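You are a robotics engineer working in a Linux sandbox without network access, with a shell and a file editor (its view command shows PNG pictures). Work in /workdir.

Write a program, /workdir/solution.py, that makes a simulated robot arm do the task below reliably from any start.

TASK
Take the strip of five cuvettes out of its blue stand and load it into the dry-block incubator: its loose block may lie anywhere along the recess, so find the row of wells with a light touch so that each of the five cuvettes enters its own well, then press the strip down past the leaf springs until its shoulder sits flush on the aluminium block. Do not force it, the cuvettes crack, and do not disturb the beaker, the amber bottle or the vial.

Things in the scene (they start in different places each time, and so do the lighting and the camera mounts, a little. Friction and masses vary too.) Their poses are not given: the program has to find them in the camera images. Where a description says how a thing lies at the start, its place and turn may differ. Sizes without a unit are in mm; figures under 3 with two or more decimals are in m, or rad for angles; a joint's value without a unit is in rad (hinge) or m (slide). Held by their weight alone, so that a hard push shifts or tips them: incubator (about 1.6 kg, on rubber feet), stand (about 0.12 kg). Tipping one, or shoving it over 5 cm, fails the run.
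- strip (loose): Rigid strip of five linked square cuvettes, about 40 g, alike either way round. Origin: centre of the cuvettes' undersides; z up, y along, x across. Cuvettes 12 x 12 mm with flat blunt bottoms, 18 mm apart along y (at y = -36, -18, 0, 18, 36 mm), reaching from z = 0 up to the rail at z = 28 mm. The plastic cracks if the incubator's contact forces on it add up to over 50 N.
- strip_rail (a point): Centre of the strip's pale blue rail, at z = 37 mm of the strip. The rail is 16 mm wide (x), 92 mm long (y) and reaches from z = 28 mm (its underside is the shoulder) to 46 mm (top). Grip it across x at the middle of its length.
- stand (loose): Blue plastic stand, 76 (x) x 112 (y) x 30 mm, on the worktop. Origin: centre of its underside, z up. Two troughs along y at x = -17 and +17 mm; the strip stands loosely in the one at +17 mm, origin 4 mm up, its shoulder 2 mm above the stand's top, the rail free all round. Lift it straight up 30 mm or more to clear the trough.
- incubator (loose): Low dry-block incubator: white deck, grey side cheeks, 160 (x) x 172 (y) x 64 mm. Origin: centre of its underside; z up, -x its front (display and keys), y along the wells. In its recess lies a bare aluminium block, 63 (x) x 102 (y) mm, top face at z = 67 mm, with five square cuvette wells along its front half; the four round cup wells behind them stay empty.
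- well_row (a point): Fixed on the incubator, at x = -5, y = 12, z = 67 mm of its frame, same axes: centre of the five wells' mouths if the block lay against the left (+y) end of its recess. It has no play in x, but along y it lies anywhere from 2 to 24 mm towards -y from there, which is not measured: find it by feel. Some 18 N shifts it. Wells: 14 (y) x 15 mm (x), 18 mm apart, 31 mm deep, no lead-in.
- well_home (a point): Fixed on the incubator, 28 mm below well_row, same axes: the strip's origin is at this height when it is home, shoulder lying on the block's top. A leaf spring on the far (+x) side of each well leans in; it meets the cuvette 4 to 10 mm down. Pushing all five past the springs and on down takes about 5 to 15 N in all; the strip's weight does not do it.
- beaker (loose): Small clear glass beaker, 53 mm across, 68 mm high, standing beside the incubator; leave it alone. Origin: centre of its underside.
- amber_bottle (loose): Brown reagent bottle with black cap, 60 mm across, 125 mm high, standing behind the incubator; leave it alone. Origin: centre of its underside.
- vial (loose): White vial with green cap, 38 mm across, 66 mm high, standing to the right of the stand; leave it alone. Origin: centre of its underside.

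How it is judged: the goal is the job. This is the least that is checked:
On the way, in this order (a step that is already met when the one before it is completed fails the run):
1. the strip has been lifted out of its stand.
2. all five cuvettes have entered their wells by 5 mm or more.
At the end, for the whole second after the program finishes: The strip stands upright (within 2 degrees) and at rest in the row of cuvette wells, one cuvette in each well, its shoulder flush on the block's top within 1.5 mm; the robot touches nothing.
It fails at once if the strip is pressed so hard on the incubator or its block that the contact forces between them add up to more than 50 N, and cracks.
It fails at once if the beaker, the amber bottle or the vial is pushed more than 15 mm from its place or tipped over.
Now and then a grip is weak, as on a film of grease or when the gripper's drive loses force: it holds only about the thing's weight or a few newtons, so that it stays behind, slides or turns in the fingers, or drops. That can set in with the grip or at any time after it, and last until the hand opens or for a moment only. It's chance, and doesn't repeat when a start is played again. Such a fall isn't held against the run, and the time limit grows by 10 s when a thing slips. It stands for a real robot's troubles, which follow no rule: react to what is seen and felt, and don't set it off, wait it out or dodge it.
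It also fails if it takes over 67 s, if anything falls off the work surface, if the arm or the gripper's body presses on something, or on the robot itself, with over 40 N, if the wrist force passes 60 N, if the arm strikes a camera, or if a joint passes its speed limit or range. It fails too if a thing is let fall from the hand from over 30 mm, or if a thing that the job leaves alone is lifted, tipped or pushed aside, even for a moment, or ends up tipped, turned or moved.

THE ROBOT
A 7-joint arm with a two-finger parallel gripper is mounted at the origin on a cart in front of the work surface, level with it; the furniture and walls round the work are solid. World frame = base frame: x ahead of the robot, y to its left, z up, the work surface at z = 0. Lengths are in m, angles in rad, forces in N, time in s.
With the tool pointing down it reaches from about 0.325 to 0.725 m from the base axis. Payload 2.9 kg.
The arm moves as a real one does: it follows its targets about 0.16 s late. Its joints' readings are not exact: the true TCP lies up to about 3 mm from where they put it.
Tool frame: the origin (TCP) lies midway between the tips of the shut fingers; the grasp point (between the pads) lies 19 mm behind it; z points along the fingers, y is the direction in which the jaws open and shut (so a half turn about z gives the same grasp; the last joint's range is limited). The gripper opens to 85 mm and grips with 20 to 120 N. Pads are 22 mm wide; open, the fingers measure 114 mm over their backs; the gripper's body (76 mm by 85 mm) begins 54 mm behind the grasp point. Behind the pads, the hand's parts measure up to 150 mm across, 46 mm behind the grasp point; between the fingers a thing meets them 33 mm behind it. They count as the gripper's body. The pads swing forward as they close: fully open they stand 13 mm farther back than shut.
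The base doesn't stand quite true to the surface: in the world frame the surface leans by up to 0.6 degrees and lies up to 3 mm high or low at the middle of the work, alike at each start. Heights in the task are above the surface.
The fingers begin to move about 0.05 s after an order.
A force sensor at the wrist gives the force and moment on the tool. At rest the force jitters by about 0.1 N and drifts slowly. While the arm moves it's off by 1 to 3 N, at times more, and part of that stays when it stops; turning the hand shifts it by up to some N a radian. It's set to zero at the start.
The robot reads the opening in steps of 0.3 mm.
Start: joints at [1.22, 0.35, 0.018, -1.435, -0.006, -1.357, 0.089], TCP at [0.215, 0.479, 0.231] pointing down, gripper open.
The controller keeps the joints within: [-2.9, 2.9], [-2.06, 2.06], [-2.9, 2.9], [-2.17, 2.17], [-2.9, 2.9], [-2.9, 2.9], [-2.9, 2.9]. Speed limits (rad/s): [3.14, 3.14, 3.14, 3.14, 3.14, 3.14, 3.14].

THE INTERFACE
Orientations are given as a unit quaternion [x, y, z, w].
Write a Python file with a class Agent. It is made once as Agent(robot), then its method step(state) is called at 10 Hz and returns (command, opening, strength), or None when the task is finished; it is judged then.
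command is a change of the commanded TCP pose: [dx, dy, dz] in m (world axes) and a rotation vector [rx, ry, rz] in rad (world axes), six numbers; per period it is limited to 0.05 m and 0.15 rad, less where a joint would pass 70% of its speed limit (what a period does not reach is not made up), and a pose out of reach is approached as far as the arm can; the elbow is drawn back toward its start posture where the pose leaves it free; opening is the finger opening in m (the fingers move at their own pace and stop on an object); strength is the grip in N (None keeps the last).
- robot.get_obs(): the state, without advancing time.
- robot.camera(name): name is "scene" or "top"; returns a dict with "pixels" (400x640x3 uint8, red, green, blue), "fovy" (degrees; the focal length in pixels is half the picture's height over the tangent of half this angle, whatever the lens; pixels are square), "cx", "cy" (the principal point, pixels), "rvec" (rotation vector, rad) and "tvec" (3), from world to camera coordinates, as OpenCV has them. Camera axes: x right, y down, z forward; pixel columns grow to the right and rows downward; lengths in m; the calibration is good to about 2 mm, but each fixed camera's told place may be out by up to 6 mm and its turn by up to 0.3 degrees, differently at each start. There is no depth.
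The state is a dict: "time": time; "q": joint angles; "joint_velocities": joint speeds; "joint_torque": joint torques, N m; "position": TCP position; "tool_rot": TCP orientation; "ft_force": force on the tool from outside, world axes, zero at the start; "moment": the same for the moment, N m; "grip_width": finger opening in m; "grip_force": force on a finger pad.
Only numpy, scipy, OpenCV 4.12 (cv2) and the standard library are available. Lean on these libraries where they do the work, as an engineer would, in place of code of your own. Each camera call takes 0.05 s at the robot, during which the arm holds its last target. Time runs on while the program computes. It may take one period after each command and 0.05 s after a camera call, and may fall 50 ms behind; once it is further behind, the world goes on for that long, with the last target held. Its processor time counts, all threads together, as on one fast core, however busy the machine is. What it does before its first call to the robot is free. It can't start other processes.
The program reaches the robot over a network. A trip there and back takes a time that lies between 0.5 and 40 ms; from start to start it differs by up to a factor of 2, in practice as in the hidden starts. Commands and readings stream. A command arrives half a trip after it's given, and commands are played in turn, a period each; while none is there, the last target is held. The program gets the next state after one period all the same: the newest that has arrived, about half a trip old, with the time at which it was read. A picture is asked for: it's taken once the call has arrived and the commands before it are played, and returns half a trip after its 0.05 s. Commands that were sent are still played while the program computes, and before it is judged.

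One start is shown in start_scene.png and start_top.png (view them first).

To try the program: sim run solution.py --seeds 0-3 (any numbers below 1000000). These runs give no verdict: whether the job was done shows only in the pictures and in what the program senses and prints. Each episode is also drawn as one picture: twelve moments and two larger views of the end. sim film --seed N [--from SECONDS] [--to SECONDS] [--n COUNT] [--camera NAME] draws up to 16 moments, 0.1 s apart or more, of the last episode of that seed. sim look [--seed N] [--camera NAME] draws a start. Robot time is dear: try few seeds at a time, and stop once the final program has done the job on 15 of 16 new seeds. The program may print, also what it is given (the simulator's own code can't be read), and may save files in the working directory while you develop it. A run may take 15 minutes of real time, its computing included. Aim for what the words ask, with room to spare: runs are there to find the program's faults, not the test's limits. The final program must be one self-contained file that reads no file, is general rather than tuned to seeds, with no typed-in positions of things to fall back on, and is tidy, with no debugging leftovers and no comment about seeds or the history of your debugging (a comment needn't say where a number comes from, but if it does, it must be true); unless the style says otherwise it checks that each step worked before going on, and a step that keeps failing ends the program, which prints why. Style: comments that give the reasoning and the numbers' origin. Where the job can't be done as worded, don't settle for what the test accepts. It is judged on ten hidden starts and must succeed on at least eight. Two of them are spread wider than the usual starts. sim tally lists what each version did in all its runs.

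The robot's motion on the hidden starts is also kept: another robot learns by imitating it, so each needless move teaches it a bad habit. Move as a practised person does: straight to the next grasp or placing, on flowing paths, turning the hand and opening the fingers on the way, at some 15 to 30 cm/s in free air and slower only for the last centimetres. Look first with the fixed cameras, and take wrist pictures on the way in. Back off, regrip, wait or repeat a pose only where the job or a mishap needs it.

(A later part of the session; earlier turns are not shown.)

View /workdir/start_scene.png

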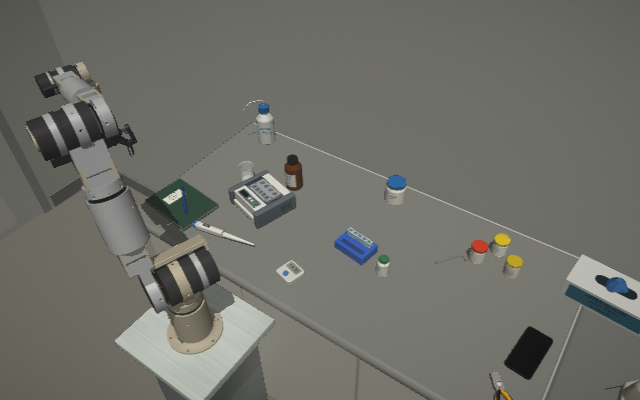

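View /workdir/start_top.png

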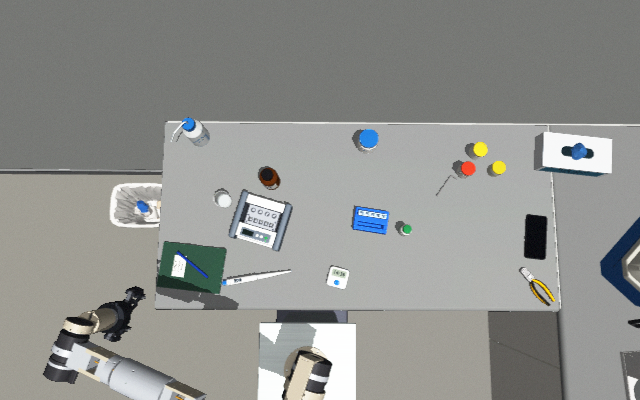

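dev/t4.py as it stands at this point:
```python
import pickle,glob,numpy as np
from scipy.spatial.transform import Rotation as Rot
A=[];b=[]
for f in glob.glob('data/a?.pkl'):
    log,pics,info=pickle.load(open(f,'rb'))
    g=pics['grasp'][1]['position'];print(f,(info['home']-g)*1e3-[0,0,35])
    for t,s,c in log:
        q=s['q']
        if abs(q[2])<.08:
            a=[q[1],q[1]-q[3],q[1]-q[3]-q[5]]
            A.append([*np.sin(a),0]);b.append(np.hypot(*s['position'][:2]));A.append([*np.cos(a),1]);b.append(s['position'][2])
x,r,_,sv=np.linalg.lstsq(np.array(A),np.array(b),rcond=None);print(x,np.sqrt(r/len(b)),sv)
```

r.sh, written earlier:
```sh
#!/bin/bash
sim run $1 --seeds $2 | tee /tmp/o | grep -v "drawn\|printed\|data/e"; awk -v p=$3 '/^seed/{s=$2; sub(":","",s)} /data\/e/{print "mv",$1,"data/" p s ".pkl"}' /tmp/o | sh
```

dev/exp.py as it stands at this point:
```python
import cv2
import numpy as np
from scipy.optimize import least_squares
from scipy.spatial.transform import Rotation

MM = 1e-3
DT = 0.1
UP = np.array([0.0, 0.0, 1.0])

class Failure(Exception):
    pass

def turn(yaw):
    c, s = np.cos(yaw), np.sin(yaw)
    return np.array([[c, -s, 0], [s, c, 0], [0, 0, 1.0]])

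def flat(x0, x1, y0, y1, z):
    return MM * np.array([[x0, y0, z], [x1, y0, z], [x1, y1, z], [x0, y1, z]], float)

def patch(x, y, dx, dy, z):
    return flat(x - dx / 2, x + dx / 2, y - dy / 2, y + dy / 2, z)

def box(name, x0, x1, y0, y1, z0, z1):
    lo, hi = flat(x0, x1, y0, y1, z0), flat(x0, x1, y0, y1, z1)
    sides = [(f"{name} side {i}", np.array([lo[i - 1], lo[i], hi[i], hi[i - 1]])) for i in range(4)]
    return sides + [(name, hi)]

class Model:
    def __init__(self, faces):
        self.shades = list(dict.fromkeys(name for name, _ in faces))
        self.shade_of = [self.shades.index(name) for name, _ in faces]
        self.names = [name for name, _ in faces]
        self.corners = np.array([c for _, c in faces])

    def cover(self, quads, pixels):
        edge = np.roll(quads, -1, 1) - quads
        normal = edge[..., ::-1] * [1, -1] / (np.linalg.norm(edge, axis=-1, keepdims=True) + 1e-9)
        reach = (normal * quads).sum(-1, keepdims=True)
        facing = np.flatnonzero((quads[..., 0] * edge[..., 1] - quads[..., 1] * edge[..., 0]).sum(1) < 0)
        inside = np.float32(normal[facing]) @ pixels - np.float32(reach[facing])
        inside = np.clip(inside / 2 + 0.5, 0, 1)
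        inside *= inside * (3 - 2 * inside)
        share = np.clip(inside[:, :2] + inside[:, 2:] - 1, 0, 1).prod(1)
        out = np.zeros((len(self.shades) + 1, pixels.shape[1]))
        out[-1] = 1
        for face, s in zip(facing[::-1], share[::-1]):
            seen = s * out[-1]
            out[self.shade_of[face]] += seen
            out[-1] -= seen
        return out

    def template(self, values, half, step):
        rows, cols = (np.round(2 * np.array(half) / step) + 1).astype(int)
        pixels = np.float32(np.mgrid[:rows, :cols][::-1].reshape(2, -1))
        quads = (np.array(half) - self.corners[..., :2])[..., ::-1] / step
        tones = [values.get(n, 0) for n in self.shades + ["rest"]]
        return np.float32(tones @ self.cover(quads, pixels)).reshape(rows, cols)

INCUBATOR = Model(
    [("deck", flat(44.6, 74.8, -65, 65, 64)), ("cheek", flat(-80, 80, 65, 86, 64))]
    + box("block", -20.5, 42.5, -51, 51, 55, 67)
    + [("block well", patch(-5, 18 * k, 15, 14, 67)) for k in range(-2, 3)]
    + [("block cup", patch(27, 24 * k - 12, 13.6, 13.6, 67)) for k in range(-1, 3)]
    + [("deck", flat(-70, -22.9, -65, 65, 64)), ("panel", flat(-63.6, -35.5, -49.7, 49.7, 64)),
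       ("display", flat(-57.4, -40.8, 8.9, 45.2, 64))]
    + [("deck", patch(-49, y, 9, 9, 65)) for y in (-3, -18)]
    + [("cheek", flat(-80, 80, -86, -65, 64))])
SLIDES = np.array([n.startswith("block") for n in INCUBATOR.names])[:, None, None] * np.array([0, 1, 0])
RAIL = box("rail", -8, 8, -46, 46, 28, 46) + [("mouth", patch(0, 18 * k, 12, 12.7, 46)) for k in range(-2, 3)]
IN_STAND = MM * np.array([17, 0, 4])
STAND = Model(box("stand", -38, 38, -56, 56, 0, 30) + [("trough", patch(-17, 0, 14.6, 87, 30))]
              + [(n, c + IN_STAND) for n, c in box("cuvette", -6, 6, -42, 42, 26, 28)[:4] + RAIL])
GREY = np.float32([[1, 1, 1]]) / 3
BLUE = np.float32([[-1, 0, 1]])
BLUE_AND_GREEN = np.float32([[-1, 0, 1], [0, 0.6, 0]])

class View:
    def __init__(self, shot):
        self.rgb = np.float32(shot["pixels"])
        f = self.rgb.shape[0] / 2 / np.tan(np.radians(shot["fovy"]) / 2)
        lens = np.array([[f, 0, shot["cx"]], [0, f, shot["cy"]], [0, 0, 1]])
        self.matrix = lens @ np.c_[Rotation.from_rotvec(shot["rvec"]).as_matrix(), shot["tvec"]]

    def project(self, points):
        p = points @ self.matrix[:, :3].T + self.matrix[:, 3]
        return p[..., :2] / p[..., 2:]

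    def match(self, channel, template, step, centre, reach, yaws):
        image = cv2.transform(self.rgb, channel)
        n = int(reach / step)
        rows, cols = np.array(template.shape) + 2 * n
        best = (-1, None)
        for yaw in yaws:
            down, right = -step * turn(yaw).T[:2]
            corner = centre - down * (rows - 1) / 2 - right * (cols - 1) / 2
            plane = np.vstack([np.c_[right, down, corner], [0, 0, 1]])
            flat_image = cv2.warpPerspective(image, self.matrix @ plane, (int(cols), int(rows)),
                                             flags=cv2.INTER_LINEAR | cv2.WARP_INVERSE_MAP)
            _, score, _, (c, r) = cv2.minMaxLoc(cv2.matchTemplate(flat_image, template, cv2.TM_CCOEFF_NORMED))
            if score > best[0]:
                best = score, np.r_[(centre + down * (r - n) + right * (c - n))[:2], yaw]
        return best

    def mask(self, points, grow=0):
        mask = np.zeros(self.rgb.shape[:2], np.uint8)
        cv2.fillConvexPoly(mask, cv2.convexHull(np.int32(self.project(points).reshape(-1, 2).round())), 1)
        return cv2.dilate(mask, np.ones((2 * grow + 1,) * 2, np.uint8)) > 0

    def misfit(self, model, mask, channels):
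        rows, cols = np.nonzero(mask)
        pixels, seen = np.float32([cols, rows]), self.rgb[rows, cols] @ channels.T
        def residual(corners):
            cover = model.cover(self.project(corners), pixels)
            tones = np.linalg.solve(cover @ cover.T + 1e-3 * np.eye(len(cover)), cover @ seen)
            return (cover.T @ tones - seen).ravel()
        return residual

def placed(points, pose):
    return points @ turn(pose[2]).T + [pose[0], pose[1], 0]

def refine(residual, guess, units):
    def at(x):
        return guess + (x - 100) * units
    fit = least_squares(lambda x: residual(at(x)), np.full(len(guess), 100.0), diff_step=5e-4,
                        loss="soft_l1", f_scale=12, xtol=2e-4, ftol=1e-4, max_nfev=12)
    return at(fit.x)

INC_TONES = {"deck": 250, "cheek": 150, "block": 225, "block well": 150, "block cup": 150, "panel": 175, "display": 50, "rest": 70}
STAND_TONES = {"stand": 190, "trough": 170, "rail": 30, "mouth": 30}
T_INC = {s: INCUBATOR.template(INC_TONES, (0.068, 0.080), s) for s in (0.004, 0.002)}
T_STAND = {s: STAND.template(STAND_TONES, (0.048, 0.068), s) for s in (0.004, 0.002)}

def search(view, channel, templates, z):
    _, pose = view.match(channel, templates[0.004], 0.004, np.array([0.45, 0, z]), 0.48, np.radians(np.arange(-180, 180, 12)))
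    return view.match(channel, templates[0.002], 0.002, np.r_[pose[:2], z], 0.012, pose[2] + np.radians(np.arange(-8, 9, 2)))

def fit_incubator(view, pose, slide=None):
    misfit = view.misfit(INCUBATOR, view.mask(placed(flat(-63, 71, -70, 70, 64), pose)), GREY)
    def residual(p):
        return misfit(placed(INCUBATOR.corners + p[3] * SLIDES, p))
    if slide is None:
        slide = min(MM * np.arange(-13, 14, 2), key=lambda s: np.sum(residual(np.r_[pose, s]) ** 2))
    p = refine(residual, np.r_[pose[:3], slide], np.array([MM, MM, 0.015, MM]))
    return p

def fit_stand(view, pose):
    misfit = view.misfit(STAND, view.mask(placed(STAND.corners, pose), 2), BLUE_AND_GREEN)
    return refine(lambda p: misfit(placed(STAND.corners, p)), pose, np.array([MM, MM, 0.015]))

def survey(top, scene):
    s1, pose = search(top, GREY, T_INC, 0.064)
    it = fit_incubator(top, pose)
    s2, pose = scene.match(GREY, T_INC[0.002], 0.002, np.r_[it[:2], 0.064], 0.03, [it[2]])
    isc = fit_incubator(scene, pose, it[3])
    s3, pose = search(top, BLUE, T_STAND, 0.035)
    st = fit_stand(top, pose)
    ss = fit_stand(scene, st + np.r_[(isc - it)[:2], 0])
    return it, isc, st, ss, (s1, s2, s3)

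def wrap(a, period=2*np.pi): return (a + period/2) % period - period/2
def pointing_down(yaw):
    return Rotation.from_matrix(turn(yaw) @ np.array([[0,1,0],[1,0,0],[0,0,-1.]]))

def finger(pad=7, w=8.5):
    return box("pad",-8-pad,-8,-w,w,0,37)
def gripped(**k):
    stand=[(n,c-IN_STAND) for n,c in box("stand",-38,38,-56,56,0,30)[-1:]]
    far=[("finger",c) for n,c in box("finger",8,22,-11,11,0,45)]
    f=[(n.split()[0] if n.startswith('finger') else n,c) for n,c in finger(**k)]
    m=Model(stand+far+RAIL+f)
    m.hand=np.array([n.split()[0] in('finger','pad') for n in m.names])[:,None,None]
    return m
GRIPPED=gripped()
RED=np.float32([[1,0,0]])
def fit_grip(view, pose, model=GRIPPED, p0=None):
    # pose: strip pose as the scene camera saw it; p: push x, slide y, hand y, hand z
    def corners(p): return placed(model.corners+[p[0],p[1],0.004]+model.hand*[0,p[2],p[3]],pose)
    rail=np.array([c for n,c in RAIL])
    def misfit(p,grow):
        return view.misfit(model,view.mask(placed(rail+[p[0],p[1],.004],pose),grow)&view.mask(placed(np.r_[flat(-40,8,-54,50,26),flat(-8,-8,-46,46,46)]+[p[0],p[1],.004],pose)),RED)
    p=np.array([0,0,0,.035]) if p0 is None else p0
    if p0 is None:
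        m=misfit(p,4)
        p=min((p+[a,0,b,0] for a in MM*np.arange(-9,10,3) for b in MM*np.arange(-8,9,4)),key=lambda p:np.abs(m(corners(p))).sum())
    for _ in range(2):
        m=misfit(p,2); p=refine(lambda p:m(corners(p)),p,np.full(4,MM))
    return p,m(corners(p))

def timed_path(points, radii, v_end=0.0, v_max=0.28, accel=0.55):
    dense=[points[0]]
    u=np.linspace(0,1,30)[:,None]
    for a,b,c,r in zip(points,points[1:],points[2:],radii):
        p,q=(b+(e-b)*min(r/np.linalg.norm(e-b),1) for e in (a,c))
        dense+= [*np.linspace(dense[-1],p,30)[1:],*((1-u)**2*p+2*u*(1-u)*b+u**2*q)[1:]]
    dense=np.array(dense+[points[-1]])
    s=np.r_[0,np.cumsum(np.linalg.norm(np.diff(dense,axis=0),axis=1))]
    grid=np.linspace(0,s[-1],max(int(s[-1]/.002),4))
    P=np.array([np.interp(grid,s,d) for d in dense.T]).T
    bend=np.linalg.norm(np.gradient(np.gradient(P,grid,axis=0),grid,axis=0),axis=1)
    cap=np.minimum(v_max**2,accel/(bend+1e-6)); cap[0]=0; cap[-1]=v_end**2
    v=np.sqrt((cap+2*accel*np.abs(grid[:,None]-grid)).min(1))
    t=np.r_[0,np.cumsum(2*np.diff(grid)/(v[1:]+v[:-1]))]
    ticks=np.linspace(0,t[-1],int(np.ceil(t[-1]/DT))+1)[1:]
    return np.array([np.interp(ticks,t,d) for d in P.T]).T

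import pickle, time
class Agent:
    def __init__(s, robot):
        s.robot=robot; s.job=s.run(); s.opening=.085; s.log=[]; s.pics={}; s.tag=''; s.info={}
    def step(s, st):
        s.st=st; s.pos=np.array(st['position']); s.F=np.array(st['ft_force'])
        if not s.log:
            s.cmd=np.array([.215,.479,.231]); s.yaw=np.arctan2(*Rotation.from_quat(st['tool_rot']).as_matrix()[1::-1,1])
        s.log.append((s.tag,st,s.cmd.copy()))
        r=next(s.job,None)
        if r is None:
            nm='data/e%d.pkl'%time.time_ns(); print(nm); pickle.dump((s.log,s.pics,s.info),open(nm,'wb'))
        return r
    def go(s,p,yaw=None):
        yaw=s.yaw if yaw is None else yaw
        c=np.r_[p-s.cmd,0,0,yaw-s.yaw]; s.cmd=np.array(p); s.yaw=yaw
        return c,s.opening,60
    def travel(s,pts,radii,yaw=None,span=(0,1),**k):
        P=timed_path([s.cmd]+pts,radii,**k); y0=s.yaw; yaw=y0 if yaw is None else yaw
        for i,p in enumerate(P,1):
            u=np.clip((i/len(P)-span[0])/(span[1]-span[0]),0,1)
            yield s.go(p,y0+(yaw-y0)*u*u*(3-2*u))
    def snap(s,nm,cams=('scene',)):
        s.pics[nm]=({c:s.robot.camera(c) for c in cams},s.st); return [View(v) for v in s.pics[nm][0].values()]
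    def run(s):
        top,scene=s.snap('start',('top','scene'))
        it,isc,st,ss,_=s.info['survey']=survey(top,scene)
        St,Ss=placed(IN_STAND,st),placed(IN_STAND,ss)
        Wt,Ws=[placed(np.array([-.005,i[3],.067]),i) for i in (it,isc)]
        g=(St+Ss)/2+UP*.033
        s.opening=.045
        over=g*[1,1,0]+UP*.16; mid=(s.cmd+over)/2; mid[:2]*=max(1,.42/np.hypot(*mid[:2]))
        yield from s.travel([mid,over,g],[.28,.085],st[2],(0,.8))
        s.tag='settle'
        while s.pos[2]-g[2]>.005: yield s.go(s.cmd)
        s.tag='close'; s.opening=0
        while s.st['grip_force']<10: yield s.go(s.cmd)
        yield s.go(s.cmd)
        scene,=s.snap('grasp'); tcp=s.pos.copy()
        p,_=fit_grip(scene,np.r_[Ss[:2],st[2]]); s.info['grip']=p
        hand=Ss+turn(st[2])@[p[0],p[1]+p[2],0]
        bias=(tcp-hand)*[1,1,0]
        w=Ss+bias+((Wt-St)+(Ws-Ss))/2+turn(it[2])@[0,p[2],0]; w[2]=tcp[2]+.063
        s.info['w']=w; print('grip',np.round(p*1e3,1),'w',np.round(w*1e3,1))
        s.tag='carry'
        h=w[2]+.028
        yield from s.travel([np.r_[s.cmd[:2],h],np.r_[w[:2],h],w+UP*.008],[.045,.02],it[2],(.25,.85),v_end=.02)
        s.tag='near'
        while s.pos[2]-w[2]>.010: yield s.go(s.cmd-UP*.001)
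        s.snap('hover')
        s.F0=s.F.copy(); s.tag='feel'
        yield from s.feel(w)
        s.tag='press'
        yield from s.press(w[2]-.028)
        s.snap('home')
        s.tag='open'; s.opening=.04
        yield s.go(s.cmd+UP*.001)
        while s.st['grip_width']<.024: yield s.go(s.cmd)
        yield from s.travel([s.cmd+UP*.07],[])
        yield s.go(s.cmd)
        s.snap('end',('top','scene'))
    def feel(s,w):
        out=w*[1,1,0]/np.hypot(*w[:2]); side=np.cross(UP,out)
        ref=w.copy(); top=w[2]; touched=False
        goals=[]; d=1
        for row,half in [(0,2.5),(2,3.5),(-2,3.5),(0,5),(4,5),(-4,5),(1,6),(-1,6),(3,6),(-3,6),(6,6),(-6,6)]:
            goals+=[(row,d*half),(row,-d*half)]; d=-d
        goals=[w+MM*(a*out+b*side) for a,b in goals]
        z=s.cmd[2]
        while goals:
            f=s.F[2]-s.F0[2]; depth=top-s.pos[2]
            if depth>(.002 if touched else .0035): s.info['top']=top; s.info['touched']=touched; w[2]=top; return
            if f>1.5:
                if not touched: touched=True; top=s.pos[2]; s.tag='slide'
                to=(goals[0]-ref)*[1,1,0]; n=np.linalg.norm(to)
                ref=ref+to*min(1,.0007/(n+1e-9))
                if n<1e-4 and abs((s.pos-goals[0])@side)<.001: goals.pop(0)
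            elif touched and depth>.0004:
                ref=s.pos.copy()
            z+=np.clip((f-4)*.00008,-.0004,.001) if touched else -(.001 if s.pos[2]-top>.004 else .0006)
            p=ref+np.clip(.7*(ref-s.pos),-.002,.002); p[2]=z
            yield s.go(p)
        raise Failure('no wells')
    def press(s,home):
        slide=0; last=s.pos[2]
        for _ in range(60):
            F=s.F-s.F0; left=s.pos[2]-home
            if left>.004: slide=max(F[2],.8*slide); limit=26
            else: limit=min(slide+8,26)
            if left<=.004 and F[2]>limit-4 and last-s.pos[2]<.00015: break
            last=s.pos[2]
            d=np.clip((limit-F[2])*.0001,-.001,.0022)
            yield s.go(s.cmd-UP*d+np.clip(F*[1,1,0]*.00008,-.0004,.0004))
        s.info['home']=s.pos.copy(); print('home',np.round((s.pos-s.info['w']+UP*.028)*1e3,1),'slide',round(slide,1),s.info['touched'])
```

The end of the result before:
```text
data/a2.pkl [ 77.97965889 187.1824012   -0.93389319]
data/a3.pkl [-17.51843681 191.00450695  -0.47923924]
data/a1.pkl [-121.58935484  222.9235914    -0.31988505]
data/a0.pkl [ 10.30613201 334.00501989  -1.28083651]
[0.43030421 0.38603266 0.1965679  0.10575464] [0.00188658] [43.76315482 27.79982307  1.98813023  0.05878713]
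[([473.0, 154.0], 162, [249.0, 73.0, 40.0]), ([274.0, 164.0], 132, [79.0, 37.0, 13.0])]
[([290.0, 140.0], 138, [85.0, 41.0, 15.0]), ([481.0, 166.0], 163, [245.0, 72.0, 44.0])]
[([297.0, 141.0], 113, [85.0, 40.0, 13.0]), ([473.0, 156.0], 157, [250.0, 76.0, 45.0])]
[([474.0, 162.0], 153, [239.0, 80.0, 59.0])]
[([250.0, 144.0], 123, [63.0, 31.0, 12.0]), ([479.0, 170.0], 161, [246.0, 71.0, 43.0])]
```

```bash
cd /workdir; cat > dev/t4.py <<'E'
import pickle,glob,numpy as np
from scipy.spatial.transform import Rotation as Rot
from scipy.optimize import least_squares
Q=[];P=[];R=[]
for f in glob.glob('data/a?.pkl'):
    for t,s,c in pickle.load(open(f,'rb'))[0]: Q.append(s['q']);P.append(s['position']);R.append(s['tool_rot'])
Q=np.array(Q);P=np.array(P);R=Rot.from_quat(R).as_matrix()
ax='zyzyzyz';sg=[1,1,1,-1,1,-1,1]
M=np.tile(np.eye(3),(len(Q),1,1));Ms=[]
for i in range(6): M=M@Rot.from_euler(ax[i],sg[i]*Q[:,i]).as_matrix();Ms.append(M)
print(np.abs(M[:,:,2]-R[:,:,2]).max())
A=np.concatenate([np.tile([[0],[0],[1.]],(len(Q),1,1)),Ms[2][:,:,2:],Ms[2][:,:,:2],Ms[4][:,:,2:],Ms[4][:,:,:2],Ms[5][:,:,2:]],2).reshape(-1,8)
x,r,_,sv=np.linalg.lstsq(A,P.ravel(),rcond=None);print(x.round(4),np.sqrt(r/len(A)))
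E
python3 dev/t4.py
```

```text
8.881784197001252e-16
[ 0.1134  0.4471 -0.0056 -0.0073  0.3797  0.0066 -0.0369  0.2173] [0.00265144]
```

```bash
cd /workdir; cat >> dev/t4.py <<'E'
A=np.concatenate([np.tile([[0],[0],[1.]],(len(Q),1,1)),Ms[0][:,:,:2],Ms[2],Ms[4],Ms[5][:,:,[0,2]]],2).reshape(-1,11)
x,r,_,sv=np.linalg.lstsq(A,P.ravel(),rcond=None);print(x.round(4),np.sqrt(r/len(A)))
E
python3 dev/t4.py
```

```text
8.881784197001252e-16
[ 0.1134  0.4471 -0.0056 -0.0073  0.3797  0.0066 -0.0369  0.2173] [0.00265144]
[ 0.2278  0.      0.0656  0.     -0.057   0.4239  0.     -0.0527  0.3853
 -0.      0.3128] [2.32705714e-16]
```

```bash
cd /workdir; cat > solution.py <<'E'
"""Load the strip of five cuvettes from its stand into the dry-block incubator.

The cuvettes have 1 to 1.5 mm of play in their wells, while a camera's told pose can
put things nearly 10 mm out. So the wells are found in three ever finer steps:
1. Both cameras locate the stand and the incubator's block, well enough to grasp.
2. On the way down, the scene camera sees the strip just above the wells it saw at the
   start. In that difference the errors of the camera, the joints and the grasp cancel.
3. The strip is lowered gently. If it lands on the block, it slides under a light touch
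   until it drops in. Then it is pressed until the shoulder is felt to stop it.

Lengths are in m, except that the shapes of things are written in mm.
"""
import cv2
import numpy as np
from scipy.optimize import least_squares
from scipy.spatial.transform import Rotation

MM = 1e-3
DT = 0.1
UP = np.array([0.0, 0.0, 1.0])
LEVEL = np.array([1.0, 1.0, 0.0])

# From the task's description.
START_TCP = np.array([0.215, 0.479, 0.231])   # the first target; the arm sags a little from it
IN_STAND = MM * np.array([17, 0, 4])          # the strip's origin in the stand's frame
BLOCK_TOP = 0.067
TRAVEL = 0.028                                # from touching the block's top to home

# Measured on this robot.
WRIST = 0.313                                 # wrist pitch axis to TCP, fitted to joint and TCP readings
LEAN = np.array([-0.004, -0.0035, 0.0])       # the surface's slope, from the heights at which the block was felt

GRIP_HEIGHT = 0.033    # TCP above the strip's origin: well on the rail, tips 5 mm clear of the shoulder
GRIP_FORCE = 60        # N; holds several times the 15 N of the springs
OPEN = 0.045           # 14 mm of room each side of the rail, more than the cameras' error
CAGE = 0.028           # lets go of the rail, yet would catch the strip if it toppled
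HOVER = 0.015          # height above the block from which the strip is aimed
TOUCH = 1.5            # N; clear of the sensor's noise and drift at a slow pace
PRESS_LIMIT = 25       # N; beats the springs and is half of what cracks the plastic
ATTEMPTS = 4


class Failure(Exception):
    """The job can't go on."""


class Dropped(Exception):
    """The fingers have shut on nothing."""


# ---------------------------------------------------------------- geometry

def turn(yaw):
    return Rotation.from_rotvec(yaw * UP).as_matrix()


def placed(points, pose):
    """Points of a thing that stands on the surface at pose = (x, y, yaw), in the world."""
    return points @ turn(pose[2]).T + [pose[0], pose[1], 0]


def hand_pose(yaw, tilt):
    """Pointing down with the jaws along yaw, then tilted by a rotation vector."""
    return Rotation.from_rotvec(tilt) * Rotation.from_matrix(turn(yaw) @ [[0, 1, 0], [1, 0, 0], [0, 0, -1]])


def nearest_yaw(yaw, near):
    """The strip and the jaws are alike after a half turn: pick the yaw closest to near."""
    return near + (yaw - near + np.pi / 2) % np.pi - np.pi / 2


def timed_path(points, radii, top_speed, end_speed, accel=0.55):
    """One target a period along a polyline whose corners are rounded within the given radii."""
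    u = np.linspace(0, 1, 30)[:, None]
    line = [points[0]]
    for before, corner, after, radius in zip(points, points[1:], points[2:], radii):
        a, b = (corner + (end - corner) * radius / max(np.linalg.norm(end - corner), radius)
                for end in (before, after))
        line += list((1 - u) ** 2 * a + 2 * u * (1 - u) * corner + u ** 2 * b)
    line = np.array(line + [points[-1]])
    along = np.r_[0, np.cumsum(np.linalg.norm(np.diff(line, axis=0), axis=1) + 1e-9)]
    s = np.linspace(0, along[-1], max(int(along[-1] / 0.002), 5))
    path = np.array([np.interp(s, along, axis) for axis in line.T]).T
    # Squared speed: capped in bends and at the ends, and reached with the given acceleration.
    bend = np.linalg.norm(np.gradient(np.gradient(path, s, axis=0), s, axis=0), axis=1)
    cap = np.minimum(top_speed ** 2, accel / (bend + 1e-6))
    cap[[0, -1]] = 0, end_speed ** 2
    speed = np.sqrt((cap + 2 * accel * np.abs(s[:, None] - s)).min(1))
    t = np.r_[0, np.cumsum(2 * np.diff(s) / (speed[1:] + speed[:-1]))]
    ticks = np.linspace(0, t[-1], int(np.ceil(t[-1] / DT)) + 1)[1:]
    return np.array([np.interp(ticks, t, axis) for axis in path.T]).T


# ---------------------------------------------------------------- what things look like

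def flat(x0, x1, y0, y1, z):
    return MM * np.array([[x0, y0, z], [x1, y0, z], [x1, y1, z], [x0, y1, z]], float)


def patch(x, y, dx, dy, z):
    return flat(x - dx / 2, x + dx / 2, y - dy / 2, y + dy / 2, z)


def box(name, x0, x1, y0, y1, z0, z1):
    """Four sides and the top, each with a shade of its own."""
    lo, hi = flat(x0, x1, y0, y1, z0), flat(x0, x1, y0, y1, z1)
    sides = [(f"{name} side {i}", np.array([lo[i - 1], lo[i], hi[i], hi[i - 1]])) for i in range(4)]
    return sides + [(name, hi)]


def alike(name, faces):
    return [(name, corners) for _, corners in faces]


class Model:
    """Four-cornered faces, painted in order. Faces of one name share a shade."""

    def __init__(self, faces):
        self.names = [name for name, _ in faces]
        self.corners = np.array([corners for _, corners in faces])
        self.shades = list(dict.fromkeys(self.names))

    def part(self, prefix):
        """A factor that picks the corners of some faces."""
        return np.array([name.startswith(prefix) for name in self.names])[:, None, None]

    def cover(self, quads, pixels):
        """The share of each pixel that each shade covers; the last row is the background's.

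        Edges are blurred as in the pictures, so that a fit can move them by a fraction
        of a pixel, which is over 3 mm wide.
        """
        edge = np.roll(quads, -1, 1) - quads
        normal = edge[..., ::-1] * [1, -1] / (np.linalg.norm(edge, axis=-1, keepdims=True) + 1e-9)
        offset = (normal * quads).sum(-1, keepdims=True)
        facing = np.flatnonzero((quads[..., 0] * edge[..., 1] - quads[..., 1] * edge[..., 0]).sum(1) < 0)
        inside = np.clip((np.float32(normal[facing]) @ pixels - np.float32(offset[facing])) / 2 + 0.5, 0, 1)
        inside *= inside * (3 - 2 * inside)
        shares = np.clip(inside[:, :2] + inside[:, 2:] - 1, 0, 1).prod(1)
        cover = np.zeros((len(self.shades) + 1, pixels.shape[1]))
        cover[-1] = 1
        for face, share in zip(facing[::-1], shares[::-1]):
            seen = share * cover[-1]
            cover[self.shades.index(self.names[face])] += seen
            cover[-1] -= seen
        return cover

    def templates(self, tones, half_size):
        """Pictures from straight above, at 4 and 2 mm a pixel, x upward and y to the left."""
        half_size = MM * np.array(half_size)
        tones = [tones.get(name, 0) for name in self.shades + ["background"]]
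        pictures = {}
        for step in (0.004, 0.002):
            rows, cols = (np.round(2 * half_size / step) + 1).astype(int)
            pixels = np.float32(np.mgrid[:rows, :cols][::-1].reshape(2, -1))
            quads = (half_size - self.corners[..., :2])[..., ::-1] / step
            pictures[step] = np.float32(tones @ self.cover(quads, pixels)).reshape(rows, cols)
        return pictures


# Sizes that the task doesn't give (decks, panel, cups, mouths, trough, fingers) and the
# templates' tones were measured in the cameras' pictures.
INCUBATOR = Model(
    [("deck", flat(44.6, 74.8, -65, 65, 64)), ("cheek", flat(-80, 80, 65, 86, 64))]
    + box("block", -20.5, 42.5, -51, 51, 55, 67)
    + [("block well", patch(-5, 18 * k, 15, 14, 67)) for k in range(-2, 3)]
    + [("block cup", patch(27, y, 13.6, 13.6, 67)) for y in (-36, -12, 12, 36)]
    + [("deck", flat(-70, -22.9, -65, 65, 64)), ("panel", flat(-63.6, -35.5, -49.7, 49.7, 64)),
       ("display", flat(-57.4, -40.8, 8.9, 45.2, 64))]
    + [("deck", patch(-49, y, 9, 9, 65)) for y in (-3, -18)]
    + [("cheek", flat(-80, 80, -86, -65, 64))])
RAIL = box("rail", -8, 8, -46, 46, 28, 46) + [("mouth", patch(0, 18 * k, 12, 12.7, 46)) for k in range(-2, 3)]
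STAND = Model(
    box("stand", -38, 38, -56, 56, 0, 30) + [("trough", patch(-17, 0, 14.6, 87, 30))]
    + [(name, corners + IN_STAND) for name, corners in box("cuvette", -6, 6, -42, 42, 26, 28)[:4] + RAIL])
CUVETTES = alike("cuvette", box("", -6, 6, -42, 42, 0, 28)[:4])
STRIP = Model(CUVETTES + RAIL)
HELD_STRIP = Model(alike("finger", box("", 8, 15, -8.5, 8.5, 35, 72)) + CUVETTES + RAIL
                   + alike("finger", box("", -15, -8, -8.5, 8.5, 35, 72)))
KNUCKLES = np.r_[flat(-45, 45, -18, 18, 70), flat(-45, 45, -18, 18, 110)]

INCUBATOR_TEMPLATES = INCUBATOR.templates(
    {"deck": 250, "cheek": 150, "block": 225, "block well": 150, "block cup": 150,
     "panel": 175, "display": 50, "background": 70}, (68, 80))
STAND_TEMPLATES = STAND.templates({"stand": 190, "trough": 170, "rail": 30, "mouth": 30}, (48, 68))
RAIL_TEMPLATES = STRIP.templates({"rail": 1, "mouth": 1}, (16, 56))

GREY = np.float32([[1, 1, 1]]) / 3
BLUE = np.float32([[-1, 0, 1]])
BLUE_AND_GREEN = np.float32([[-1, 0, 1], [0, 0.6, 0]])


# ---------------------------------------------------------------- seeing

class View:
    """A picture with its camera's projection."""

    def __init__(self, shot):
        self.rgb = np.float32(shot["pixels"])
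        focal = self.rgb.shape[0] / 2 / np.tan(np.radians(shot["fovy"]) / 2)
        lens = np.array([[focal, 0, shot["cx"]], [0, focal, shot["cy"]], [0, 0, 1]])
        rotation = Rotation.from_rotvec(shot["rvec"]).as_matrix()
        self.matrix = lens @ np.c_[rotation, shot["tvec"]]
        self.eye = -rotation.T @ shot["tvec"]

    def project(self, points):
        p = points @ self.matrix[:, :3].T + self.matrix[:, 3]
        return p[..., :2] / p[..., 2:]

    def mask(self, points, grow=0):
        """The pixels within the outline of the points."""
        mask = np.zeros(self.rgb.shape[:2], np.uint8)
        cv2.fillConvexPoly(mask, cv2.convexHull(np.int32(self.project(points).reshape(-1, 2).round())), 1)
        return cv2.dilate(mask, np.ones((2 * grow + 1, 2 * grow + 1), np.uint8)) > 0

    def match(self, image, templates, step, centre, reach, yaws):
        """Best (score, pose) of a template on the level plane through centre."""
        n = int(reach / step)
        rows, cols = (size + 2 * n for size in templates[step].shape)
        found = []
        for yaw in yaws:
            down, right = -step * turn(yaw).T[:2]
            corner = centre - down * (rows - 1) / 2 - right * (cols - 1) / 2
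            to_picture = self.matrix @ np.vstack([np.c_[right, down, corner], [0, 0, 1]])
            plan = cv2.warpPerspective(image, to_picture, (cols, rows),
                                       flags=cv2.INTER_LINEAR | cv2.WARP_INVERSE_MAP)
            _, score, _, (c, r) = cv2.minMaxLoc(cv2.matchTemplate(plan, templates[step], cv2.TM_CCOEFF_NORMED))
            found.append((score, np.r_[(centre + down * (r - n) + right * (c - n))[:2], yaw]))
        return max(found, key=lambda f: f[0])

    def search(self, name, image, templates, height):
        """Pose of a thing anywhere within reach and at any yaw: coarse first, then finer."""
        _, pose = self.match(image, templates, 0.004, np.array([0.45, 0, height]), 0.48,
                             np.radians(np.arange(-180, 180, 12)))
        score, pose = self.match(image, templates, 0.002, np.r_[pose[:2], height], 0.012,
                                 pose[2] + np.radians(np.arange(-8, 9, 2)))
        if score < 0.55:    # true matches score 0.7 and more
            raise Failure(f"the {name} can't be found in the picture")
        return pose

    def misfit(self, model, mask, channels, backdrop=None):
        """A function of the model's corners: what it leaves unexplained of the masked pixels.

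        The shades are solved for by least squares, so the lighting needn't be known.
        An earlier view, the backdrop, tells the pattern of what lies behind the model.
        """
        rows, cols = np.nonzero(mask)
        pixels, seen = np.float32([cols, rows]), self.rgb[rows, cols] @ channels.T
        behind = None if backdrop is None else backdrop.rgb[rows, cols] @ channels[0]

        def residual(corners):
            basis = model.cover(self.project(corners), pixels)
            if behind is not None:
                basis = np.vstack([basis, basis[-1] * behind])
            shades = np.linalg.solve(basis @ basis.T + 1e-3 * np.eye(len(basis)), basis @ seen)
            return (basis.T @ shades - seen).ravel()
        return residual


def refine(residual, guess, units):
    """Fit from a guess. A unit moves the model about 1 mm; a unit of 0 holds that parameter.

    The soft loss keeps shadows from pulling on the fit.
    """
    free = np.diag(units)[np.flatnonzero(units)]

    def at(x):
        return guess + (x - 100) @ free     # about 100, scipy's relative steps become fixed ones
    fit = least_squares(lambda x: residual(at(x)), np.full(len(free), 100.0), diff_step=5e-4,
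                        loss="soft_l1", f_scale=12, xtol=2e-4, ftol=1e-4, max_nfev=12)
    return at(fit.x)


def best_of(residual, guesses):
    return min(guesses, key=lambda guess: np.sum(residual(guess) ** 2))


def fit_incubator(view, pose):
    """The incubator's pose and the centre of the row of wells, with the block free to slide."""
    misfit = view.misfit(INCUBATOR, view.mask(placed(flat(-63, 71, -70, 70, 64), pose)), GREY)
    slides = INCUBATOR.part("block") * [0, 1, 0]

    def residual(p):
        return misfit(placed(INCUBATOR.corners + p[3] * slides, p))
    guess = best_of(residual, [np.r_[pose, slide * MM] for slide in range(-13, 14, 2)])
    p = refine(residual, guess, [MM, MM, 0.015, MM])
    return p[:3], placed(np.array([-0.005, p[3], BLOCK_TOP]), p)


def fit_stand(view, pose):
    misfit = view.misfit(STAND, view.mask(placed(STAND.corners, pose), 2), BLUE_AND_GREEN)
    return refine(lambda p: misfit(placed(STAND.corners, p)), pose, [MM, MM, 0.02])


class Bench:
    """What the two cameras saw at the start, and how to see the strip against it.

    Places for the arm are the mean of the cameras' findings, as their errors are
    independent. Yaws are the top camera's, which sees them undistorted.
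    """

    def __init__(self, top, scene):
        self.backdrop = scene
        rough = top.search("incubator", cv2.transform(top.rgb, GREY), INCUBATOR_TEMPLATES, 0.064)
        incubator, wells = fit_incubator(top, rough)
        _, rough = scene.match(cv2.transform(scene.rgb, GREY), INCUBATOR_TEMPLATES, 0.002,
                               np.r_[incubator[:2], 0.064], 0.03, [incubator[2]])
        _, self.wells_in_scene = fit_incubator(scene, rough)
        self.disparity = self.wells_in_scene - wells
        self.wells = wells + self.disparity / 2
        self.wells_yaw = incubator[2]

        stand = fit_stand(top, top.search("stand", cv2.transform(top.rgb, BLUE), STAND_TEMPLATES, 0.035))
        stand_in_scene = fit_stand(scene, stand + self.disparity)
        self.strip = (placed(IN_STAND, stand) + placed(IN_STAND, stand_in_scene)) / 2
        self.strip_yaw = stand[2]

        # The worktop is grey, so its colour is the light's.
        around = placed(flat(-200, 200, -200, 200, 0), incubator)
        self.white = np.median(scene.rgb[scene.mask(around)], 0)
        self.bottle = self.find_bottle(top, incubator)

    @staticmethod
    def find_bottle(top, incubator):
        """The amber bottle's place, from its brown shoulder behind the incubator; None if unseen."""
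        x, y = np.mgrid[80:260:4, -160:160:4].reshape(2, -1)
        points = placed(MM * np.c_[x, y, np.full(x.shape, 90)], incubator)
        red, green, blue = cv2.remap(top.rgb, np.float32(top.project(points))[None], None, cv2.INTER_NEAREST)[0].T
        brown = (red > 1.35 * green) & (green > 1.2 * blue) & (red > 40)
        return np.median(points[brown], 0) if brown.sum() > 20 else None

    def rail_coloured(self, view):
        """1 where a pixel has the rail's pale blue, in light or in shadow."""
        red, green, blue = np.moveaxis(cv2.blur(view.rgb, (2, 2)) / self.white, -1, 0)
        return np.float32((red < 0.92 * green) & (red > 0.75 * green) & (blue < 1.1 * green) & (blue > 0.95 * green)
                          & (view.rgb[..., 1] > 70))

    def fit_strip(self, view, origin, yaw, free, guesses, hand=None):
        """The strip in a scene picture: its shift from origin along its own axes, and its pitch.

        One view can't tell all three shifts, so free names those sought ("xy" or "yz"),
        and guesses are shifts to start from. hand is the height of the origin that would
        go with the fingers' present height, if they are on the rail. Green less red shows
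        the rail against the grey and white incubator whatever shadow the hand casts.
        """
        channels = np.float32([[-self.white[1] / self.white[0], 1, 0], [0.1, 0, 0]]) * 3
        model = STRIP if hand is None else HELD_STRIP
        axes, fingers, pivot = turn(yaw), model.part("finger"), GRIP_HEIGHT * UP
        floor = min(BLOCK_TOP, origin[2] + TRAVEL) if np.hypot(*(origin - self.wells_in_scene)[:2]) < 0.03 else 0

        def on_strip(points, p):
            pitched = (points - pivot) @ Rotation.from_rotvec([p[3], 0, 0]).as_matrix().T + pivot
            return np.maximum(origin + (pitched + p[:3]) @ axes.T, [-np.inf, -np.inf, floor])

        def on_hand(points, p):
            return origin * LEVEL + hand * UP + (points + [p[0], p[1] + p[4], 0]) @ axes.T

        def around(poses):
            mask = view.mask(np.array([on_strip(STRIP.corners, p) for p in poses]), 2)
            if hand is not None:
                mask &= ~view.mask(on_hand(KNUCKLES, np.mean(poses, 0)))
            misfit = view.misfit(model, mask, channels, self.backdrop)
            if hand is None:
                return lambda p: misfit(on_strip(model.corners, p))
            return lambda p: misfit(np.where(fingers, on_hand(model.corners, p), on_strip(model.corners, p)))

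        poses = [np.r_[shift, 0, 0] for shift in guesses]
        p = best_of(around(poses), poses)
        poses = [p + [0, 0, 0, pitch, 0] for pitch in np.radians(np.arange(-24, 25, 8))]
        p = best_of(around(poses), poses)
        units = [MM * (axis in free) for axis in "xyz"] + [0.025, MM * (hand is not None)]
        for _ in range(2):
            p = refine(around([p]), p, units)
        return p[:3], p[3]


def grid(x=(0,), y=(0,), z=(0,)):
    return MM * np.array([[a, b, c] for a in x for b in y for c in z], float)


# ---------------------------------------------------------------- doing

class Agent:
    """The job is a generator that yields one command a period."""

    def __init__(self, robot):
        self.robot = robot
        self.job = self.load_strip()
        self.target, self.yaw, self.tilt = START_TCP, None, np.zeros(3)
        self.opening = OPEN
        self.holding = False
        self.zero = np.zeros(3)

    def step(self, state):
        self.read(state)
        try:
            return next(self.job, None)
        except Failure as failure:
            print(f"Stopped at {state['time']:.1f} s: {failure}")
            return None

    def read(self, state):
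        self.state = state
        self.tcp = np.array(state["position"])
        self.hand = Rotation.from_quat(state["tool_rot"]).as_matrix()
        self.force = np.array(state["ft_force"]) - self.zero
        if self.yaw is None:
            self.yaw = np.arctan2(self.hand[1, 1], self.hand[0, 1])

    def look(self, camera):
        view = View(self.robot.camera(camera))
        self.read(self.robot.get_obs())
        return view

    def command(self, target, yaw=None, tilt=None):
        """The command for one period that moves the target to the given pose."""
        if self.holding and self.state["grip_width"] < 0.008:
            raise Dropped
        yaw = self.yaw if yaw is None else yaw
        tilt = self.tilt if tilt is None else tilt
        rotation = (hand_pose(yaw, tilt) * hand_pose(self.yaw, self.tilt).inv()).as_rotvec()
        change = np.r_[target - self.target, rotation]
        self.target, self.yaw, self.tilt = target, yaw, tilt
        return change, self.opening, GRIP_FORCE

    def travel(self, points, radii=(), yaw=None, tilt=None, turning=(0, 1), speed=0.28, end_speed=0.0, guard=np.inf):
        """Flow through points, turning the hand over a part of the way; stop early at a force over guard."""
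        path = timed_path([self.target, *points], radii, speed, end_speed)
        yaw0, tilt0 = self.yaw, self.tilt
        yaw = yaw0 if yaw is None else yaw
        tilt = tilt0 if tilt is None else tilt
        for i, target in enumerate(path, 1):
            u = np.interp(i / len(path), turning, (0, 1))
            u = u * u * (3 - 2 * u)
            yield self.command(target, yaw0 + u * (yaw - yaw0), tilt0 + u * (tilt - tilt0))
            if i > 0.6 * len(path) and self.force[2] > guard:
                yield self.command(self.tcp)
                return

    def hold_until(self, done, periods=8):
        for _ in range(periods):
            if done():
                break
            yield self.command(self.target)

    def jaw_yaw(self, yaw, place, near):
        """Of the two ways to hold the strip, the nearer, unless the last joint can't turn that far.

        With the tool down, that joint stands at about azimuth - yaw - 90 degrees; its limit is 2.9.
        """
        yaw = nearest_yaw(yaw, near)
        joint = np.arctan2(place[1], place[0]) - yaw - np.pi / 2
        return yaw + np.pi * np.sign(joint) if abs(joint) > 2.75 else yaw

    # ---- the job

    def load_strip(self):
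        self.bench = Bench(self.look("top"), self.look("scene"))
        strip, yaw = self.bench.strip, self.bench.strip_yaw
        for _ in range(ATTEMPTS):
            try:
                yield from self.pick(strip, yaw)
                yield from self.carry(strip)
                yield from self.insert()
                return
            except Dropped:
                print("The strip slipped out of the fingers; looking for it.")
                strip, yaw = yield from self.find_again(strip, yaw)
        raise Failure("the strip keeps slipping out of the fingers")

    def pick(self, strip, yaw):
        grip = strip + GRIP_HEIGHT * UP
        yaw = self.jaw_yaw(yaw, grip, self.yaw)
        self.opening = OPEN
        if np.hypot(*(grip - self.target)[:2]) < 0.02:
            points, radii = [grip], []
        else:
            # Stay above the 125 mm bottle, and bow outward if the straight way passes too near the base.
            above = grip * LEVEL + max(0.16, grip[2] + 0.09) * UP
            middle = (self.target + above) / 2
            middle[:2] *= max(1, 0.42 / np.hypot(*middle[:2]))
            points, radii = [middle, above, grip], [np.linalg.norm(above - middle) - 0.085, 0.085]
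        yield from self.travel(points, radii, yaw, np.zeros(3), turning=(0, 0.8), guard=15)
        yield from self.hold_until(lambda: np.linalg.norm(self.tcp - grip) < 0.005)
        if np.linalg.norm(self.tcp - grip) > 0.007:
            raise Failure("the hand can't get to the strip")
        yield from self.close()

    def close(self):
        self.opening = 0.0
        yield from self.hold_until(lambda: self.state["grip_width"] < 0.0175, 12)
        yield self.command(self.target)
        self.holding = True

    def release(self, opening):
        self.holding = False
        self.opening = opening
        # Take the load off as the fingers open, so that they don't lurch down onto the block.
        yield self.command(self.target * LEVEL + self.tcp[2] * UP)
        yield from self.hold_until(lambda: self.state["grip_width"] > 0.024)

    def carry(self, strip):
        """Lift straight up, cross over, and come down to just above the wells."""
        wells = self.bench.wells
        # The TCP's height when the cuvettes touch the block, and its place over the wells.
        self.touch_z = self.tcp[2] + (wells - strip) @ (UP + LEAN)
        self.aim = wells * LEVEL
        way = (wells - self.target) * LEVEL
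        length = np.linalg.norm(way)
        cruise = self.touch_z + 0.032       # clear of the cheeks, the vial and the beaker
        if self.bench.bottle is not None:
            to_bottle = (self.bench.bottle - self.target) * LEVEL
            nearest = way * np.clip(to_bottle @ way / (length ** 2 + 1e-9), 0, 1)
            if np.linalg.norm(to_bottle - nearest) < 0.08:      # its radius and half the strip
                cruise += 0.045
        yaw = self.jaw_yaw(self.bench.wells_yaw, wells, self.yaw)
        points = [self.target * LEVEL + cruise * UP, self.aim + cruise * UP, self.aim + (self.touch_z + HOVER) * UP]
        # The first bend begins over 45 mm up, well out of the trough.
        yield from self.travel(points, [min(0.045, 0.7 * length) + MM, min(0.02, 0.3 * length) + MM], yaw,
                               turning=(0.25, 0.85), end_speed=0.02, guard=8)
        for _ in range(3):      # the arm catches up, creeping on so that its joints don't stick
            yield self.command(self.target - MM * UP * (self.force[2] < 3))
        self.zero = self.zero + self.force * (abs(self.force[2]) < 3)

    def take_aim(self):
        """Set where the TCP has to go to put the strip over the wells; returns the strip's pitch."""
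        view = self.look("scene")
        height = BLOCK_TOP + self.tcp[2] - self.touch_z
        origin = self.bench.wells_in_scene * LEVEL + height * UP
        yaw = nearest_yaw(self.yaw, 0)
        steps = range(-12, 13, 4)
        shift, pitch = self.bench.fit_strip(view, origin, yaw, "xy", grid(x=steps, y=steps), hand=height)
        bottom = self.tcp + GRIP_HEIGHT * (self.hand[:, 2] - hand_pose(self.yaw, self.tilt).as_matrix()[:, 2])
        self.aim = bottom * LEVEL - turn(yaw) @ shift
        return pitch * turn(yaw)[:, 0]

    def insert(self):
        for _ in range(ATTEMPTS):
            if self.tcp[2] > self.touch_z - 0.003:
                yield from self.find_wells()
            if (yield from self.press()):
                break
            print("The shoulder wasn't felt where it should be; gripping anew.")
            yield from self.regrip()
        else:
            raise Failure("the strip won't go home")
        yield from self.release(OPEN)
        yield from self.travel([self.target + 0.07 * UP])
        yield self.command(self.target)
        self.check_home()

    def find_wells(self):
        """Get the cuvettes a few mm into the wells."""
        for _ in range(ATTEMPTS):
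            pitch = self.take_aim()
            if np.linalg.norm(pitch) > np.radians(5):
                print("The strip has turned in the fingers; levelling it.")
                yield from self.hop(self.tilt - pitch)
                continue
            expected = self.touch_z
            if (yield from self.lower()):
                return
            if self.touch_z > expected + 0.003:
                # It has slid down in the fingers, so it was aimed from a wrong height.
                yield from self.hop(self.tilt)
            elif (yield from self.feel()):
                return
            else:
                yield from self.hop(self.tilt)
        raise Failure("the wells can't be found")

    def hop(self, tilt):
        yield from self.travel([self.aim + max(self.touch_z + HOVER, self.tcp[2] + 0.008) * UP], tilt=tilt, speed=0.1)
        for _ in range(4):
            yield self.command(self.target)

    def lower(self):
        """Sink onto the aim. True if the cuvettes went in, False if they landed on the block."""
        z = self.target[2]
        goal = self.target * LEVEL
        for _ in range(80):
            height = self.tcp[2] - self.touch_z
            if height < -0.003:     # the block's height is known better than this; the springs come later
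                return True
            if self.force[2] > TOUCH:
                self.touch_z = self.tcp[2]
                return False
            # A funnel: the lower the strip, the better it has to be lined up before it sinks on.
            miss = (self.aim - self.tcp) * LEVEL
            lined_up = np.linalg.norm(miss) < 0.0005 + 0.6 * max(height - 0.001, 0) or height < 0
            z -= (0.0015 if height > 0.006 else 0.0007) if lined_up else 0.0002
            goal = goal + np.clip(self.aim - goal, -0.002, 0.002)
            # Friction holds the joints back by 2 to 3 mm, so the target leads by the error that is left.
            yield self.command(goal + np.clip(0.8 * (goal - self.tcp * LEVEL), -0.002, 0.002) + z * UP)
        raise Failure("the arm doesn't come down to the block")

    def feel(self):
        """Slide the strip over the block under a light touch; True once it drops into the wells.

        The shoulder and elbow have friction worth up to 20 N at the hand, which would come to
        bear on the strip if they reversed. So they rest: the base sweeps the strip sideways,
        and the wrist steps it in and out by a swing of about a degree. The rows are 2 mm apart,
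        as the wells leave 3 mm of play across.
        """
        base = self.state["q"][0]
        out = np.array([np.cos(base), np.sin(base), 0])
        side = np.cross(UP, self.tcp * LEVEL / np.hypot(*self.tcp[:2]))
        axes = np.array([out, side])
        start, tilt = self.tcp, self.tilt
        bottom = self.tcp + GRIP_HEIGHT * self.hand[:, 2]
        centre = np.clip(axes @ (self.aim - start), -0.002, 0.002)
        rows = [(0, 2), (2, 2.5), (-2, 2.5), (-4, 4), (0, 4), (4, 4), (2, 5), (-2, 5)]
        corners = [centre + MM * np.array([row, (-1) ** i * end * half])
                   for i, (row, half) in enumerate(rows) for end in (1, -1)]
        goal, sink, waited = np.zeros(2), 0.0, 0
        for _ in range(200):
            at = axes @ (self.tcp + GRIP_HEIGHT * self.hand[:, 2] - bottom)
            depth = self.touch_z - self.tcp[2]
            if depth > 0.002:
                self.aim, self.level = self.tcp * LEVEL, tilt
                return True
            if self.force[2] > TOUCH:
                goal = goal + np.clip(corners[0] - goal, -0.0007, 0.0007)
                waited += np.allclose(goal, corners[0])
                if waited and (np.abs(at - goal).max() < 0.0008 or waited > 6):
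                    corners, waited = corners[1:], 0
                    if not corners:
                        break
                # The joints' own integrators turn this offset into a steady touch of about 5 N.
                sink = depth + np.clip(0.00015 * (5 - self.force[2]), -0.0005, 0.0006)
            else:
                # The block has let go: stop sliding, and follow down.
                goal = at
                sink += 0.0005
            swing, sweep = goal + np.clip(0.7 * (goal - at), -0.002, 0.002)
            angle = swing / (WRIST + GRIP_HEIGHT)
            yield self.command(start + sweep * side + WRIST * angle * out - sink * UP,
                               tilt=tilt + angle * np.cross(out, UP))
        self.tilt_back = tilt
        return False

    def press(self):
        """Push through the springs; True if the shoulder is felt to land at the right depth."""
        home = self.touch_z - TRAVEL
        drag, stalled = 0.0, 0
        level = getattr(self, "level", self.tilt)
        for _ in range(60):
            left, push = self.tcp[2] - home, self.force[2]
            if left < -0.004:
                return False
            if left > 0.004:
                drag, limit = max(push, 0.8 * drag), PRESS_LIMIT
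            else:
                limit = min(drag + 9, PRESS_LIMIT)      # only a little more than sliding took
            # The arm is about 5 N/mm stiff: half the way to the limit each period, at most 22 mm/s.
            down = np.clip(0.0001 * (limit - push), -0.001, 0.0022)
            give = np.clip(0.00008 * self.force * LEVEL, -0.0004, 0.0004)       # let the wells guide it
            before = self.tcp[2]
            yield self.command(self.target - down * UP + give, tilt=self.tilt + 0.3 * (level - self.tilt))
            stalled = stalled + 1 if self.force[2] > limit - 4 and before - self.tcp[2] < 0.00015 else 0
            if stalled and left <= 0.004:
                return True
            if stalled > 8:
                return False
        return False

    def regrip(self):
        """Let the strip stand where it is, and take it by the rail again."""
        view = self.look("scene")
        height = BLOCK_TOP + self.tcp[2] - self.touch_z
        yaw = nearest_yaw(self.yaw, 0)
        origin = (self.bench.wells_in_scene + self.tcp - self.aim) * LEVEL + height * UP
        shift, _ = self.bench.fit_strip(view, origin, yaw, "yz", grid(y=(-4, 0, 4), z=range(-4, 37, 4)), hand=height)
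        yield from self.release(CAGE)
        grip = self.tcp + turn(yaw) @ shift
        yield from self.travel([grip], tilt=np.zeros(3), speed=0.06)
        yield from self.hold_until(lambda: np.linalg.norm(self.tcp - grip) < 0.0015)
        yield from self.close()

    def check_home(self):
        origin = self.bench.wells_in_scene - TRAVEL * UP
        yaw = nearest_yaw(self.bench.wells_yaw, 0)
        shift, pitch = self.bench.fit_strip(self.look("scene"), origin, yaw, "yz", grid(z=range(0, 29, 4)))
        print("home", np.round(shift / MM, 1), np.degrees(pitch).round(1))

    def find_again(self, strip, yaw):
        raise Failure("lost")
        yield
E
cat > dev/wrap_tail.py <<'E'

import pickle, time
PROBE=False
_Agent=Agent
class Agent(_Agent):
    def __init__(s,robot):
        super().__init__(s); s.real=robot; s.log=[]; s.shots=[]; s.info={'aims':[]}
    def get_obs(s): return s.real.get_obs()
    def camera(s,n):
        a=s.state; c=s.real.camera(n); s.shots.append(dict(name=n,shot=c,before=a,after=s.real.get_obs(),tag=s.where(),touch_z=getattr(s,'touch_z',None),yaw=s.yaw,tilt=s.tilt)); return c
    def where(s):
        import sys
        g=s.job; names=[]
        if g.gi_running:
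            f=sys._getframe(); 
            while f: names.append(f.f_code.co_name); f=f.f_back
            return names[3]
        while g is not None and hasattr(g,'gi_code'): names.append(g.gi_code.co_name); g=g.gi_yieldfrom
        names=[n for n in names if n not in('travel','hold_until')]
        return names[-1]
    def step(s,st):
        r=super().step(st)
        s.log.append((s.where() if r is not None else 'end',st,s.target.copy()))
        if r is None:
            nm='data/e%d.pkl'%time.time_ns(); print(nm); pickle.dump((s.log,s.shots,s.info),open(nm,'wb'))
            import itertools
            print(' '.join(f'{k}:{len(list(g))}' for k,g in itertools.groupby(l[0] for l in s.log)), 'gripF',round(min([l[1]['grip_force'] for l in s.log if l[0] in('carry','lower','feel','press')]+[99]),1))
        return r
    def take_aim(s):
        r=super().take_aim(); s.info['aims'].append(s.aim); print('aim',((s.aim-s.bench.wells)@turn(s.yaw)*1e3).round(1)[:2],'pitch',np.degrees(r@turn(s.yaw)[:,0]).round(1)); return r
    def carry(s,strip):
        s.info['grasp']=s.tcp; s.info['strip']=strip
        yield from super().carry(strip); s.info['pred']=s.touch_z
    def press(s):
        if PROBE and 'walls' not in s.info:
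            while s.tcp[2]>s.touch_z-.012 and s.force[2]<22: yield s.command(s.target-.0015*UP)
            ey=turn(s.yaw)[:,1]; c=s.target; W=[]
            for d in (1,-1):
                for k in range(25):
                    if -d*s.force@ey>5: break
                    yield s.command(s.target+d*ey*.0007-UP*.0002)
                W.append(s.tcp+GRIP_HEIGHT*(s.hand[:,2]+UP))
            s.info['walls']=W
            for k in range(3): yield s.command(s.target+((c-s.target)*LEVEL)/(3-k))
        r=yield from super().press()
        s.info['home']=s.tcp
        R=turn(s.yaw); e=(s.tcp-s.info['aims'][0])@R*1e3
        print('pressed',r,'home-aim',e[:2].round(1),'dz',round((s.tcp[2]+TRAVEL-s.info['pred'])*1e3,1),'walls',[((w-s.info['aims'][0])@R*1e3)[:2].round(1) for w in s.info.get('walls',[])])
        return r
E
cat solution.py dev/wrap_tail.py | sed 's/^PROBE=False/PROBE=True/' > dev/exp.py;  dev/r.sh dev/exp.py 4-9 b
```

```text
seed 4: ran (1.5 s, 0.07 s of it while the program computed)
  peaks (forces smoothed over 0.04 s; joint_speed as a share of its limit): {'wrist_N': 0.01, 'joint_speed': 0.0}
    Stopped at 0.0 s: the incubator can't be found in the picture
    end:1 gripF 99
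seed 5: ran (17.37 s, 0.19 s of it while the program computed)
  peaks (forces smoothed over 0.04 s; joint_speed as a share of its limit): {'wrist_N': 13.58, 'joint_speed': 0.24}
    aim [1.9 0.3] pitch 0.2
    pressed True home-aim [-1.5  1.3] dz 0.1 walls [array([-2.1,  1.1]), array([-1.7,  1.2])]
    home [ 0.   1.9 -1.9] -0.9
    pick:37 close:4 carry:21 lower:19 press:64 release:2 insert:9 end:1 gripF 60.6
seed 6: ran (20.09 s, 0.19 s of it while the program computed)
  peaks (forces smoothed over 0.04 s; joint_speed as a share of its limit): {'wrist_N': 15.67, 'joint_speed': 0.31}
    aim [-2.9 -1.9] pitch -0.1
    pressed True home-aim [1.3 1.2] dz 0.1 walls [array([0.3, 1.5]), array([1.7, 2.1])]
    home [ 0.   0.9 -0.8] 0.4
    pick:39 close:4 carry:24 lower:12 feel:26 press:67 release:2 insert:9 end:1 gripF 59.9
seed 7: ran (18.56 s, 0.18 s of it while the program computed)
  peaks (forces smoothed over 0.04 s; joint_speed as a share of its limit): {'wrist_N': 14.77, 'joint_speed': 0.34}
    aim [1.7 1.7] pitch -0.0
    pressed True home-aim [-1.5 -0.4] dz -0.1 walls [array([-2.2,  0.2]), array([-1.6,  0.1])]
    home [ 0.   1.8 -2.2] 0.2
    pick:40 close:4 carry:28 lower:21 press:64 release:2 insert:9 end:1 gripF 60.9
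seed 8: ran (21.05 s, 0.17 s of it while the program computed)
  peaks (forces smoothed over 0.04 s; joint_speed as a share of its limit): {'wrist_N': 55.93, 'joint_speed': 0.32}
    aim [-4.3 -0.1] pitch -0.9
    pressed False home-aim [11.1  1.6] dz 19.5 walls [array([9.1, 0.7]), array([12.2,  1.6])]
    The shoulder wasn't felt where it should be; gripping anew.
    pressed True home-aim [0. 3.] dz -2.1 walls [array([9.1, 0.7]), array([12.2,  1.6])]
    home [ 0.   1.3 -2. ] -0.3
    pick:41 close:4 carry:34 lower:15 press:63 release:2 regrip:6 close:3 press:13 release:2 insert:9 end:1 gripF 5.0
seed 9: ran (21.63 s, 0.16 s of it while the program computed)
  peaks (forces smoothed over 0.04 s; joint_speed as a share of its limit): {'wrist_N': 13.02, 'joint_speed': 0.21}
    aim [-7.3 -0.6] pitch -0.3
    pressed True home-aim [2. 2.] dz -0.1 walls [array([1.8, 2.5]), array([2.6, 2.4])]
    home [ 0.   1.3 -1. ] 0.6
    pick:38 close:4 carry:25 lower:22 feel:32 press:67 release:2 insert:9 end:1 gripF 60.5
6 run
```

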